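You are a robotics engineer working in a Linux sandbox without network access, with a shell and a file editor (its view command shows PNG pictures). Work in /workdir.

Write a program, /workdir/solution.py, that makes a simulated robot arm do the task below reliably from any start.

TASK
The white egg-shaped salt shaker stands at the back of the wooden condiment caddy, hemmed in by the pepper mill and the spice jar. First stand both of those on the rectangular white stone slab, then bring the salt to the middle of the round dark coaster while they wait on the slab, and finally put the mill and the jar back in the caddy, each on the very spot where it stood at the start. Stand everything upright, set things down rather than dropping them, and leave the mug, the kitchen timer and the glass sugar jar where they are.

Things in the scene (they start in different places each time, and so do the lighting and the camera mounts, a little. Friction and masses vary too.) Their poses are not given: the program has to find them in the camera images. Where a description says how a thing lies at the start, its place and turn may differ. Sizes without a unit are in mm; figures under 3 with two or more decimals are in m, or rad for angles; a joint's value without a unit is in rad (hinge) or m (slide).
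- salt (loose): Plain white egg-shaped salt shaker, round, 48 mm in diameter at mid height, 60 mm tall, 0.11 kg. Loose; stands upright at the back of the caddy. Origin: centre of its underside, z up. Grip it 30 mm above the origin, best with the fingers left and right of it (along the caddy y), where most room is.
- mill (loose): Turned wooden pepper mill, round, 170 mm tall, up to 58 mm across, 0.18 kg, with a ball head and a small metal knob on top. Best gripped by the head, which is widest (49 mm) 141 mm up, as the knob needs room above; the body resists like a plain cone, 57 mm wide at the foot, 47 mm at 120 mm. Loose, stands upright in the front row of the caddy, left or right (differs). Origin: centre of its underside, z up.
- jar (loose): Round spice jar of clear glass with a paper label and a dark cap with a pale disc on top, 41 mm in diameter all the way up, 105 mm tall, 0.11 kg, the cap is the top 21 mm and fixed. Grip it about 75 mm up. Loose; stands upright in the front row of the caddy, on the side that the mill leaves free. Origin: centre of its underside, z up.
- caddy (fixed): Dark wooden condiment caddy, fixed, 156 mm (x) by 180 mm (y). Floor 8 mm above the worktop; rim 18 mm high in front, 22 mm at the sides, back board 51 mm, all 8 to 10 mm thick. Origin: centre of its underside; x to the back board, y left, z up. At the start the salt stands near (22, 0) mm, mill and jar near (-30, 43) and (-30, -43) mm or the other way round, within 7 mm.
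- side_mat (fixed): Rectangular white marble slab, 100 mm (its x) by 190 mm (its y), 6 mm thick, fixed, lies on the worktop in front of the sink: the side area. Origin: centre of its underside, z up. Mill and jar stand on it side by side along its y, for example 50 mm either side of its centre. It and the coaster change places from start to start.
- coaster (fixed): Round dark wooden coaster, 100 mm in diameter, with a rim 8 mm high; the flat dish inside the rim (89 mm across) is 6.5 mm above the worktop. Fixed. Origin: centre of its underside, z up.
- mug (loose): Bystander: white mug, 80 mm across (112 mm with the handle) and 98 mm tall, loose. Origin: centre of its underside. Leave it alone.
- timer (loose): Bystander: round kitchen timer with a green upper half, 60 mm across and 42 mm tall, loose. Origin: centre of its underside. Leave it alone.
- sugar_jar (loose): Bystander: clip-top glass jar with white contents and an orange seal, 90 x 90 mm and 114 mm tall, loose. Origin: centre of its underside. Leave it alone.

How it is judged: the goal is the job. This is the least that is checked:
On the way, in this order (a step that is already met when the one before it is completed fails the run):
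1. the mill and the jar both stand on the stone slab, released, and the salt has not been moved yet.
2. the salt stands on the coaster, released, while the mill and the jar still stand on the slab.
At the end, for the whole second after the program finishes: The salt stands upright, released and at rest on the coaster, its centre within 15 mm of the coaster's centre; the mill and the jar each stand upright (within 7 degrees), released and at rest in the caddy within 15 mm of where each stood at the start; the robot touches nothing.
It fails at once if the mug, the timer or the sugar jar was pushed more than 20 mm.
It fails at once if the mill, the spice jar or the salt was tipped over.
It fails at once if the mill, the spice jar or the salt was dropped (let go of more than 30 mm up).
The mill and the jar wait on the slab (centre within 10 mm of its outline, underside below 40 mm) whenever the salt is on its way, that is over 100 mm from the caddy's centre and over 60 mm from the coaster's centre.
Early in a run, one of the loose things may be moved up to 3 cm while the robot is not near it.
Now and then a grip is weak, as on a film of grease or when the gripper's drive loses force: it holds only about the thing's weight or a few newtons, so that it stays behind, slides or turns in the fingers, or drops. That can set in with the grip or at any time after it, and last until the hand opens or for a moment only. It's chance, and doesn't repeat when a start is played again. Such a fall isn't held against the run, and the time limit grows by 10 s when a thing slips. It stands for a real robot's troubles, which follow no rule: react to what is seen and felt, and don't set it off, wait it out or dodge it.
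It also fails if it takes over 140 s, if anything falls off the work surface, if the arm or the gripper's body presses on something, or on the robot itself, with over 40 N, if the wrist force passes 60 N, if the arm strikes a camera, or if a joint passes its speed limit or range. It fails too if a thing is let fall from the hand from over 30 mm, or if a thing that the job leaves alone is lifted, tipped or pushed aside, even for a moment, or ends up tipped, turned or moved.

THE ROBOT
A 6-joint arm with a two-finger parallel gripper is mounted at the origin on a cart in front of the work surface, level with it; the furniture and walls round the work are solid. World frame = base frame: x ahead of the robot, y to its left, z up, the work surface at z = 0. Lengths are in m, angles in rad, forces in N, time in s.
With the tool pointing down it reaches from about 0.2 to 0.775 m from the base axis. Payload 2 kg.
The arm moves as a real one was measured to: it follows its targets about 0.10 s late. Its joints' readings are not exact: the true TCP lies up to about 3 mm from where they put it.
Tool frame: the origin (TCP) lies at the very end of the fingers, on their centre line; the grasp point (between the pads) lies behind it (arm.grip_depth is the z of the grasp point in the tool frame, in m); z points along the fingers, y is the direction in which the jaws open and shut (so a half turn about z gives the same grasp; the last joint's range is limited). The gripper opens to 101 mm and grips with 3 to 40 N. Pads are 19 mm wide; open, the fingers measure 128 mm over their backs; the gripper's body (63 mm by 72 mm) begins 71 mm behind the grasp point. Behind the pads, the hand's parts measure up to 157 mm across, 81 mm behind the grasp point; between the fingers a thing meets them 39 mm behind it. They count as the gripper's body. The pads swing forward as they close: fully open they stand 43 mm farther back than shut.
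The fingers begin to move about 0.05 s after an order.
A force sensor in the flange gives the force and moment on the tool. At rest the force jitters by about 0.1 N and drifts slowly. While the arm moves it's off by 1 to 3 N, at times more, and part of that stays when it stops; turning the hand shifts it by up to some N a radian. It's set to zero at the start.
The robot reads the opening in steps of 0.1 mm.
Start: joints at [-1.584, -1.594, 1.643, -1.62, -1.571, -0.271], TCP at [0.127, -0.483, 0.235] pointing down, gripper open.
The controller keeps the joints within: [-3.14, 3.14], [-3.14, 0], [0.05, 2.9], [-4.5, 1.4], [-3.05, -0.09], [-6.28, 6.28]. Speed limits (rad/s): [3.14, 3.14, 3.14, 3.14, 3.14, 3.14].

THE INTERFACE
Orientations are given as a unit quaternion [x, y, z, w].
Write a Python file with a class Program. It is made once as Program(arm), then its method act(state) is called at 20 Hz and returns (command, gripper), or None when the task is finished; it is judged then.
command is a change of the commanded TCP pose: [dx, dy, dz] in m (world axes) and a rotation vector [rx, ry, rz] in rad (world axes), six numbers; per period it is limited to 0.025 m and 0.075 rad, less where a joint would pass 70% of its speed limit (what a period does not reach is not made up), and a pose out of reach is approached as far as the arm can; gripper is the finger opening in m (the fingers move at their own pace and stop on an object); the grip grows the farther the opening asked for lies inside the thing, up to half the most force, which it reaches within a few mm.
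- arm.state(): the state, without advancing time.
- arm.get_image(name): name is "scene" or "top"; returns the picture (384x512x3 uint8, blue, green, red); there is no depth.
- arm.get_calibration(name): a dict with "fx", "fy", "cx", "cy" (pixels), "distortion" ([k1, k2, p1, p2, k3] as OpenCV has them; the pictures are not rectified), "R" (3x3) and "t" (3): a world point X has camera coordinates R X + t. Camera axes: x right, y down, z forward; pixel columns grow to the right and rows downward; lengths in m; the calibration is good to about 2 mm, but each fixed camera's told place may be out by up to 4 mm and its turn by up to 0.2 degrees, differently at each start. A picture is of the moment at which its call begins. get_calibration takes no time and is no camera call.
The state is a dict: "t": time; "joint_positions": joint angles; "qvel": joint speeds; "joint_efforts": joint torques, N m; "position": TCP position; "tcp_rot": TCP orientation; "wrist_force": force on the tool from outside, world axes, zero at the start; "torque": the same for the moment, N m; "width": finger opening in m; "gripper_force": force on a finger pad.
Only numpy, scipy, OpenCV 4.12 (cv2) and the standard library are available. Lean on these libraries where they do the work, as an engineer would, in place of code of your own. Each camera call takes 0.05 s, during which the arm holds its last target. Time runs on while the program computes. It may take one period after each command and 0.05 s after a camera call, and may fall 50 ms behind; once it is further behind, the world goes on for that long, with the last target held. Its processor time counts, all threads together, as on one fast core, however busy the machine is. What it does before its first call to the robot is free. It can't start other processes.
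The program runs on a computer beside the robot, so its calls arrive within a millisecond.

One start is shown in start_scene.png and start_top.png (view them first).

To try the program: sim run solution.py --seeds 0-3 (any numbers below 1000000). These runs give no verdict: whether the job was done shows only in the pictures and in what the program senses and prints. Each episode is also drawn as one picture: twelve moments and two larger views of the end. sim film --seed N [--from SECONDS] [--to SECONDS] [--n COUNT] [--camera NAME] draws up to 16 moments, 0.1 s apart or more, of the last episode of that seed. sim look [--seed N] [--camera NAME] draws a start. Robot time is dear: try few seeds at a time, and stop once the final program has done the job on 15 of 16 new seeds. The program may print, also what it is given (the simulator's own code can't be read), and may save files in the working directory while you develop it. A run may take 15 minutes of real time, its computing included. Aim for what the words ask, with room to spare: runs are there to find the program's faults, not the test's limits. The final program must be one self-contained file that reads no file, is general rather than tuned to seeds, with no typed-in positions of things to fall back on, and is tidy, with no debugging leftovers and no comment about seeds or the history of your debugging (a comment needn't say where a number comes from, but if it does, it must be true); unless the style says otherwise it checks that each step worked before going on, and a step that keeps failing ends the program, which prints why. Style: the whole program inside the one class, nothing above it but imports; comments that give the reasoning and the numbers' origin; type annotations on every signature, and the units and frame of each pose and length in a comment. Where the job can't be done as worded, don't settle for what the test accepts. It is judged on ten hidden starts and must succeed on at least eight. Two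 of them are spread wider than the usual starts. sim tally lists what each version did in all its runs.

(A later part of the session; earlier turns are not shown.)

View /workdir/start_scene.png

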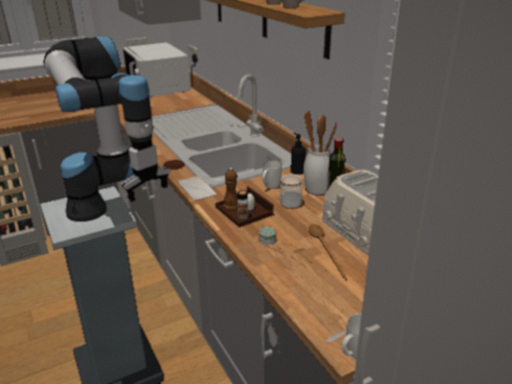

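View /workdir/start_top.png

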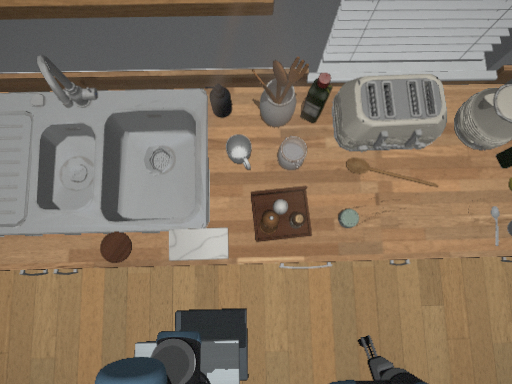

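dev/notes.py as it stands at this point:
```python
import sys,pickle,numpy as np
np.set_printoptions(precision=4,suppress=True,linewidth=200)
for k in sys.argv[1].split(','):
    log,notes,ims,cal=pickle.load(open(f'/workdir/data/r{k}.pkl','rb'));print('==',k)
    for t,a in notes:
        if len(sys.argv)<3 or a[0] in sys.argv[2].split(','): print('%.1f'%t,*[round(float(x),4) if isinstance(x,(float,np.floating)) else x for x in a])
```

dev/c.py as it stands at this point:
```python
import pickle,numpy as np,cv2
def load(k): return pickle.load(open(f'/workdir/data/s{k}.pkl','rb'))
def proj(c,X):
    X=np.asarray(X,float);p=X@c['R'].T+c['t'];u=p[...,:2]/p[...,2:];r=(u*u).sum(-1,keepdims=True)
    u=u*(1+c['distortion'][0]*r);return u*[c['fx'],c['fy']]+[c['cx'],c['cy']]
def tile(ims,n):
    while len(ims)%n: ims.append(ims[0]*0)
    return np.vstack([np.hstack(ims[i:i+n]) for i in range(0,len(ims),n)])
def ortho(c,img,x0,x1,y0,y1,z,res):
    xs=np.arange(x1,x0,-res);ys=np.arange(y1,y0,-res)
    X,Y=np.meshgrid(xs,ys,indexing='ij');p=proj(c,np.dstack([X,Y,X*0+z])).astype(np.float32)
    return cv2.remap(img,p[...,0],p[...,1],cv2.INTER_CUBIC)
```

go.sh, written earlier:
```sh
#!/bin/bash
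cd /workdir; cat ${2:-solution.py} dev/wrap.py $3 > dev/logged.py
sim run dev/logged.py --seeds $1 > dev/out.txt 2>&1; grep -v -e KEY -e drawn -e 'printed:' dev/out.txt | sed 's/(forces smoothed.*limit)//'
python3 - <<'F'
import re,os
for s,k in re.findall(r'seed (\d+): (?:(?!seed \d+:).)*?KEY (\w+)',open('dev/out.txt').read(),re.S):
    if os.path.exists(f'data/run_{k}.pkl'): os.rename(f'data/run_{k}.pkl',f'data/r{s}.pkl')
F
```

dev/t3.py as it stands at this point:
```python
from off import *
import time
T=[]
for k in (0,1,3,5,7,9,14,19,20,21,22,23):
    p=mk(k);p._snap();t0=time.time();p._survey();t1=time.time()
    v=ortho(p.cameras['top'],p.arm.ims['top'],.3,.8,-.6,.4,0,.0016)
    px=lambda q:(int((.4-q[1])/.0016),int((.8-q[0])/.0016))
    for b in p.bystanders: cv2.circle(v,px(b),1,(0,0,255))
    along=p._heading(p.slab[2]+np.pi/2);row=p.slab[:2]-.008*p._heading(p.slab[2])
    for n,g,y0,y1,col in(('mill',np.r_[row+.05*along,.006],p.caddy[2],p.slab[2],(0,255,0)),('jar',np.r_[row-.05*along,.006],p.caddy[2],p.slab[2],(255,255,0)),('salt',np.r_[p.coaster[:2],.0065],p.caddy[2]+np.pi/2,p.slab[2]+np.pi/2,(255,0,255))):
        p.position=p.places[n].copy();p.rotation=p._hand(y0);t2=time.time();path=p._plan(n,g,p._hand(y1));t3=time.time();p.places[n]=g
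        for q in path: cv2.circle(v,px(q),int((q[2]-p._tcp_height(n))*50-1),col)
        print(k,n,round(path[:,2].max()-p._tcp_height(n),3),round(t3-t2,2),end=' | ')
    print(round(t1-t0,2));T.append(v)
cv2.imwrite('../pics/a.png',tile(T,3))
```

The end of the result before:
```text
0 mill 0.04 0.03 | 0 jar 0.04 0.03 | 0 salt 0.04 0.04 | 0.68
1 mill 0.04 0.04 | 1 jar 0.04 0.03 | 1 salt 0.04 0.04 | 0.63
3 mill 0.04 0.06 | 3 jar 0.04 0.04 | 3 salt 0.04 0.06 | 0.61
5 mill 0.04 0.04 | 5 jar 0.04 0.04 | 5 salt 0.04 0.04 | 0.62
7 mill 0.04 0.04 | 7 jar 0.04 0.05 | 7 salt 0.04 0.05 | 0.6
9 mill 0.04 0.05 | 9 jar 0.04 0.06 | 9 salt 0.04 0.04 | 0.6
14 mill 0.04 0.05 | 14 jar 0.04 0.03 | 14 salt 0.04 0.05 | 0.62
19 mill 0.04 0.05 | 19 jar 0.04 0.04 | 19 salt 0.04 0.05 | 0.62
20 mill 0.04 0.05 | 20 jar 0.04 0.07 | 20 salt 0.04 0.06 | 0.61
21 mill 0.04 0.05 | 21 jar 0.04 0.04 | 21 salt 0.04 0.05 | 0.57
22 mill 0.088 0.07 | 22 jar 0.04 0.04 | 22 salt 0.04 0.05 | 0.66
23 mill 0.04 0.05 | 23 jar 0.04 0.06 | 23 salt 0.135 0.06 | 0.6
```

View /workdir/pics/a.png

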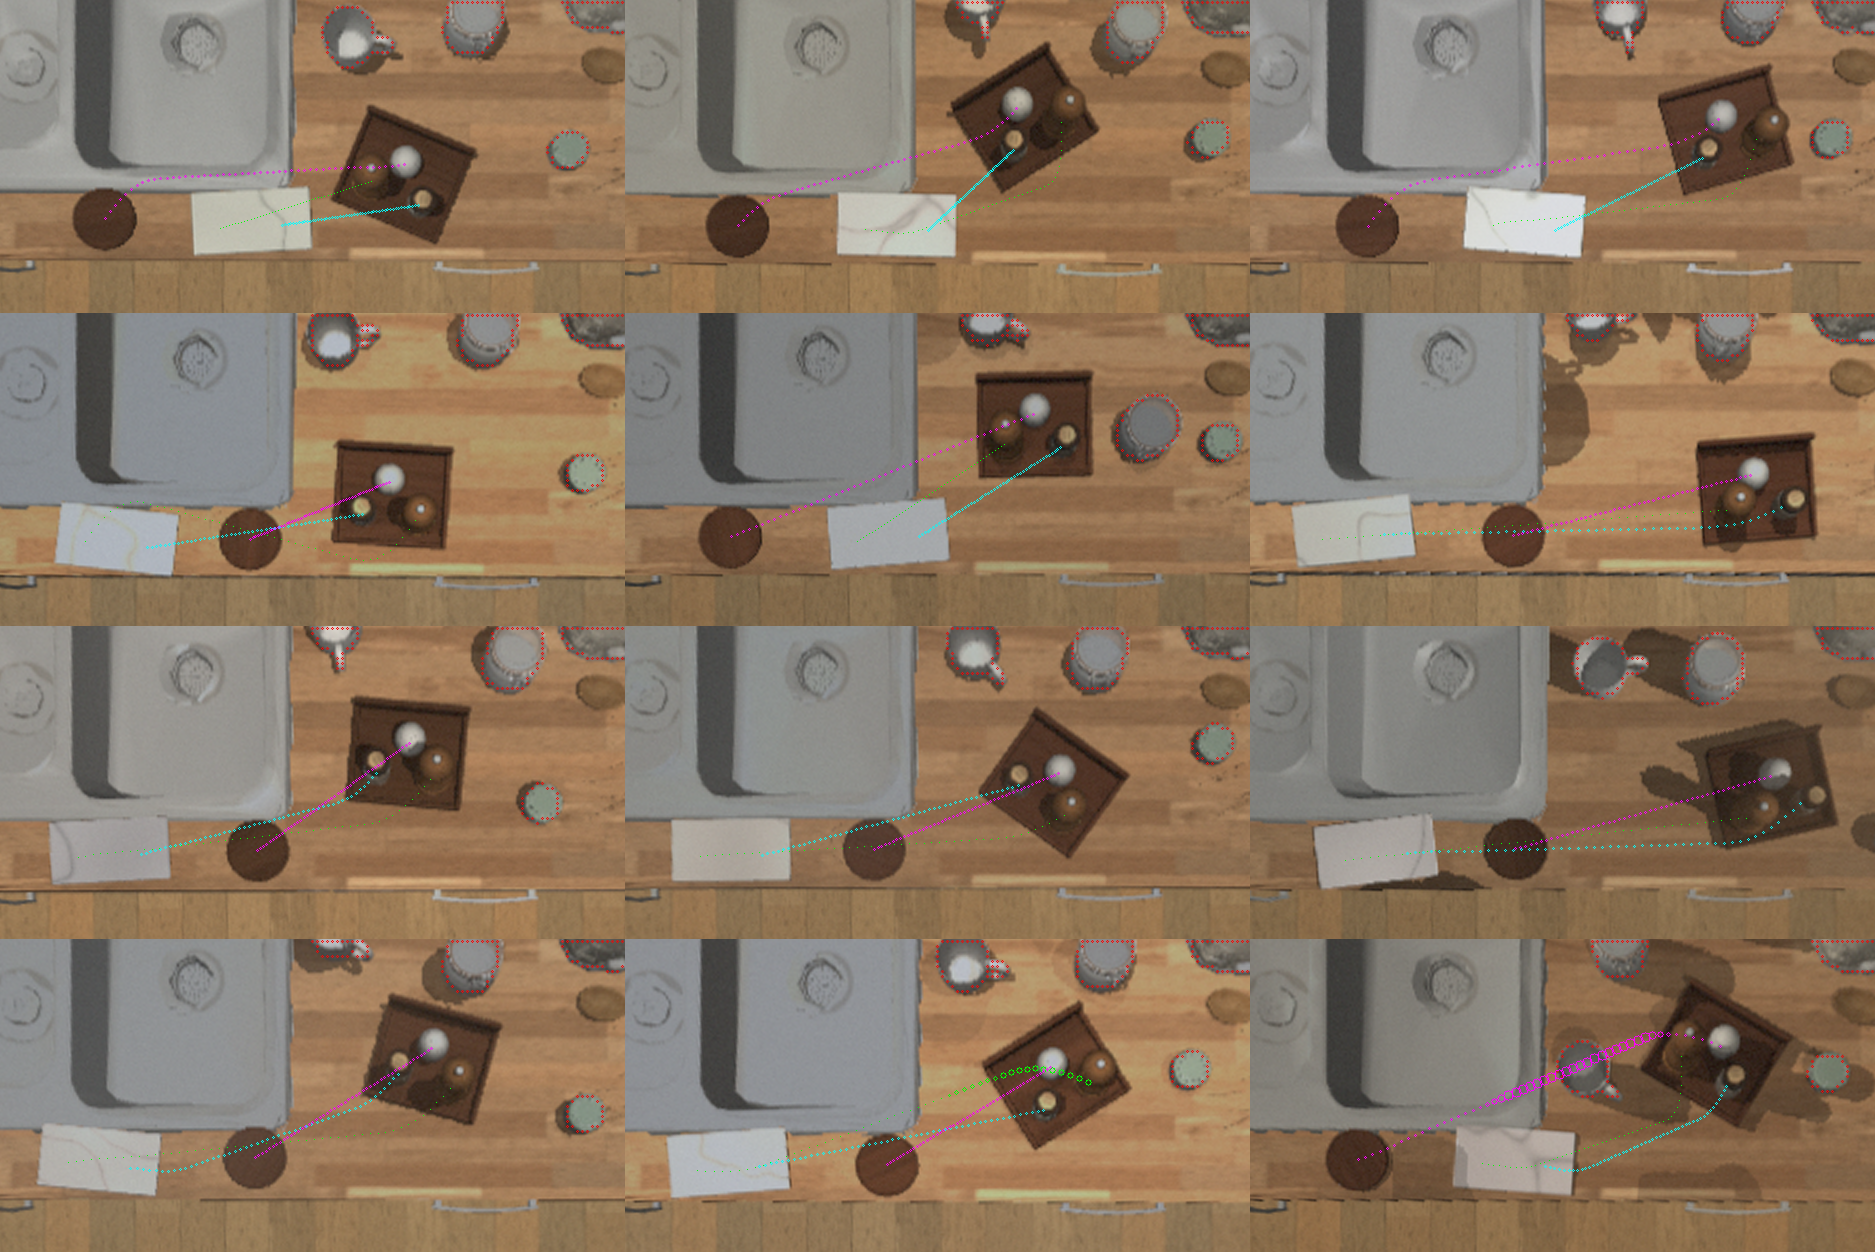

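```bash
cd /workdir; time dev/go.sh 0-3; python3 dev/notes.py 0; python3 dev/notes.py 1,2,3 cap,lifted,down,error,force
```

```text
seed 0: ran (73.36 s, 0.66 s of it while the program computed)
  peaks : {'wrist_N': 7.16, 'joint_speed': 0.62}
    Done
seed 1: ran (75.89 s, 0.69 s of it while the program computed)
  peaks : {'wrist_N': 5.34, 'joint_speed': 0.61}
    Done
seed 2: ran (78.94 s, 0.64 s of it while the program computed)
  peaks : {'wrist_N': 6.82, 'joint_speed': 0.36}
    Done
seed 3: ran (78.87 s, 0.72 s of it while the program computed)
  peaks : {'wrist_N': 7.72, 'joint_speed': 0.6}
    Done
4 run
== 0
1.8 cap [0.0033 0.0023] 0.8705
1.8 survey [ 0.5162 -0.243  -0.3986] [ 0.4448 -0.0023  0.0551] [0.4498 0.2315 0.    ] 0.9276 0.8404 0.8597
1.8 find mill [ 0.5096 -0.1939  0.008 ] 0.6701
1.8 find jar [ 0.4712 -0.2692  0.008 ] 0.7944
1.8 find salt [ 0.5366 -0.2467  0.008 ] 0.7397
1.8 bring mill [ 0.5096 -0.1939  0.008 ] [0.4341 0.0472 0.006 ]
3.6 descend
4.8 close
5.8 lift 0.0474 18.0096
6.9 lifted 2.7048 0.0473 20.1622
6.9 carry 0.04
9.4 lower
12.4 down 0.0005 0.0473 20.5185
12.4 open
15.3 look
15.3 find mill [0.4357 0.047  0.006 ] 0.6904
15.3 find jar [ 0.4712 -0.2692  0.008 ] 0.7962
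15.3 find salt [ 0.5368 -0.2469  0.008 ] 0.7303
15.3 error mill [ 0.0015 -0.0002  0.    ]
15.3 bring jar [ 0.4712 -0.2692  0.008 ] [ 0.4396 -0.0527  0.006 ]
16.5 descend
18.2 close
19.2 lift 0.0402 19.0138
20.2 lifted 1.7003 0.0402 19.0943
20.2 carry 0.04
22.6 lower
25.6 down 0.0002 0.0402 19.7137
25.6 open
28.6 look
28.6 find mill [0.4356 0.047  0.006 ] 0.6925
28.6 find jar [ 0.4428 -0.0542  0.006 ] 0.7755
28.6 find salt [ 0.5368 -0.2469  0.008 ] 0.7276
28.6 error jar [ 0.0032 -0.0015  0.    ]
28.6 bring salt [ 0.5368 -0.2469  0.008 ] [0.4498 0.2315 0.0065]
30.4 descend
32.4 close
33.4 lift 0.0444 23.7923
34.4 lifted 1.7219 0.0444 23.5041
34.4 carry 0.04
38.6 lower
41.4 down 0.0014 0.0444 23.5362
41.4 open
45.6 look
45.6 find mill [0.4357 0.047  0.006 ] 0.6928
45.6 find jar [ 0.4429 -0.0541  0.006 ] 0.7726
45.6 find salt [0.4515 0.2356 0.0065] 0.589
45.6 error salt [0.0017 0.0041 0.    ]
45.6 bring jar [ 0.4429 -0.0541  0.006 ] [ 0.4712 -0.2692  0.008 ]
46.9 descend
48.6 close
49.6 lift 0.0402 18.3895
50.6 lifted 2.0524 0.0402 19.0952
50.6 carry 0.04
53.0 lower
55.9 down 0.0001 0.0402 19.6052
55.9 open
58.8 look
58.8 find mill [0.4357 0.047  0.006 ] 0.6906
58.8 find jar [ 0.4745 -0.2689  0.008 ] 0.7886
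58.8 find salt [0.4514 0.2356 0.0065] 0.5868
58.8 error jar [0.0033 0.0003 0.    ]
58.8 bring mill [0.4357 0.047  0.006 ] [ 0.5096 -0.1939  0.008 ]
60.3 descend
61.6 close
62.6 lift 0.0474 18.0487
63.7 lifted 3.1441 0.0473 20.1616
63.7 carry 0.04
66.2 lower
69.1 down 0.0004 0.0473 20.61
69.1 open
71.8 look
71.8 find mill [ 0.5094 -0.1931  0.008 ] 0.6692
71.8 find jar [ 0.4745 -0.2689  0.008 ] 0.791
71.8 find salt [0.4514 0.2352 0.0065] 0.5854
71.8 error mill [-0.0002  0.0008  0.    ]
== 1
1.7 cap [-0.0014  0.0042] 0.8697
7.2 lifted 2.7782 0.0474 20.095
13.7 down 0.0004 0.0474 20.3202
16.6 error mill [ 0.     -0.0008  0.    ]
21.8 lifted 0.841 0.0402 19.0337
27.0 down 0.0002 0.0402 19.6015
29.9 error jar [-0.0022 -0.0013  0.    ]
35.8 lifted 1.2255 0.0457 19.6087
42.6 down 0.0017 0.0457 20.0419
46.9 error salt [0.0018 0.0065 0.    ]
51.8 lifted 2.1111 0.0402 19.0342
56.9 down 0.0001 0.0402 19.4732
60.1 error jar [-0.0015  0.0007  0.    ]
64.9 lifted 1.758 0.0474 20.0954
71.3 down 0.0004 0.0474 20.3311
74.4 error mill [-0.0008  0.0004  0.    ]
== 2
1.7 cap [0.0029 0.0021] 0.874
7.1 lifted 2.3215 0.0477 20.1493
13.3 down 0.0005 0.0477 20.4615
16.3 error mill [0.0016 0.002  0.    ]
21.6 lifted 2.1029 0.0402 19.3979
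27.9 down 0.0002 0.0402 20.0333
30.9 error jar [0.0039 0.0002 0.    ]
37.0 lifted 1.0832 0.0451 19.5781
44.7 down 0.0016 0.0451 19.9604
48.9 error salt [0.0027 0.0068 0.    ]
54.0 lifted 1.7479 0.0402 19.0844
60.1 down 0.0002 0.0402 19.501
63.4 error jar [ 0.0024 -0.0009  0.    ]
68.3 lifted 2.182 0.0477 20.1433
74.5 down 0.0005 0.0477 20.3867
77.4 error mill [-0.0006 -0.0001  0.    ]
== 3
1.7 cap [ 0.001 -0.001] 0.8721
7.2 lifted 2.3188 0.0473 20.1331
14.2 down 0.0004 0.0473 20.7871
17.1 error mill [0.0027 0.0005 0.    ]
22.3 lifted 1.9654 0.0402 19.0682
28.0 down 0.0002 0.0402 19.684
30.9 error jar [ 0.0007 -0.0004  0.    ]
36.9 lifted 0.8468 0.0456 19.621
44.4 down 0.0017 0.0456 20.426
48.8 error salt [ 0.0025 -0.0008  0.    ]
53.7 lifted 1.6727 0.0402 19.0666
59.3 down 0.0001 0.0402 19.5158
62.5 error jar [-0.0016 -0.0003  0.    ]
67.3 lifted 2.6511 0.0473 20.145
74.2 down 0.0005 0.0473 20.5218
77.3 error mill [-0.0017 -0.0014  0.    ]

real	1m17.515s
user	0m0.048s
sys	0m0.018s
```

```bash
cd /workdir; grep drawn dev/out.txt; cp $(grep drawn dev/out.txt | sed -n 2p | awk '{print $NF}') pics/b.png; cd dev; python3 - <<'E'
from c import *
T=[]
for k in range(4):
    log,notes,ims,cal=pickle.load(open(f'../data/r{k}.pkl','rb'))
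    st=[l[1] for l in log if l[1]['t']<=ims[0][0]][-1];p=st['position']+[0,0,.38];u,v=proj(cal['top'],p).astype(int)
    a=cv2.resize(ims[0][2][v-48:v+48,u-64:u+64],None,fx=4,fy=4,interpolation=cv2.INTER_CUBIC)
    d=[n for t,n in notes if n[0]=='cap'][0][1];an=np.linspace(0,6.28,40)
    for q in (proj(cal['top'],p+np.c_[.038*np.cos(an)+d[0],.038*np.sin(an)+d[1],0*an])-[u-64,v-48]+.5)*4-.5: cv2.circle(a,tuple(q.astype(int)),1,(0,255,0))
    T.append(np.vstack([a,ims[-1][2]]))
cv2.imwrite('../pics/a.png',tile(T,4))
E
```

View /workdir/pics/a.png

View /workdir/pics/b.png

```text
seed 0 drawn, picture: /workdir/pics/film_29_0.png
seed 1 drawn, picture: /workdir/pics/film_29_1.png
seed 2 drawn, picture: /workdir/pics/film_29_2.png
seed 3 drawn, picture: /workdir/pics/film_29_3.png
```

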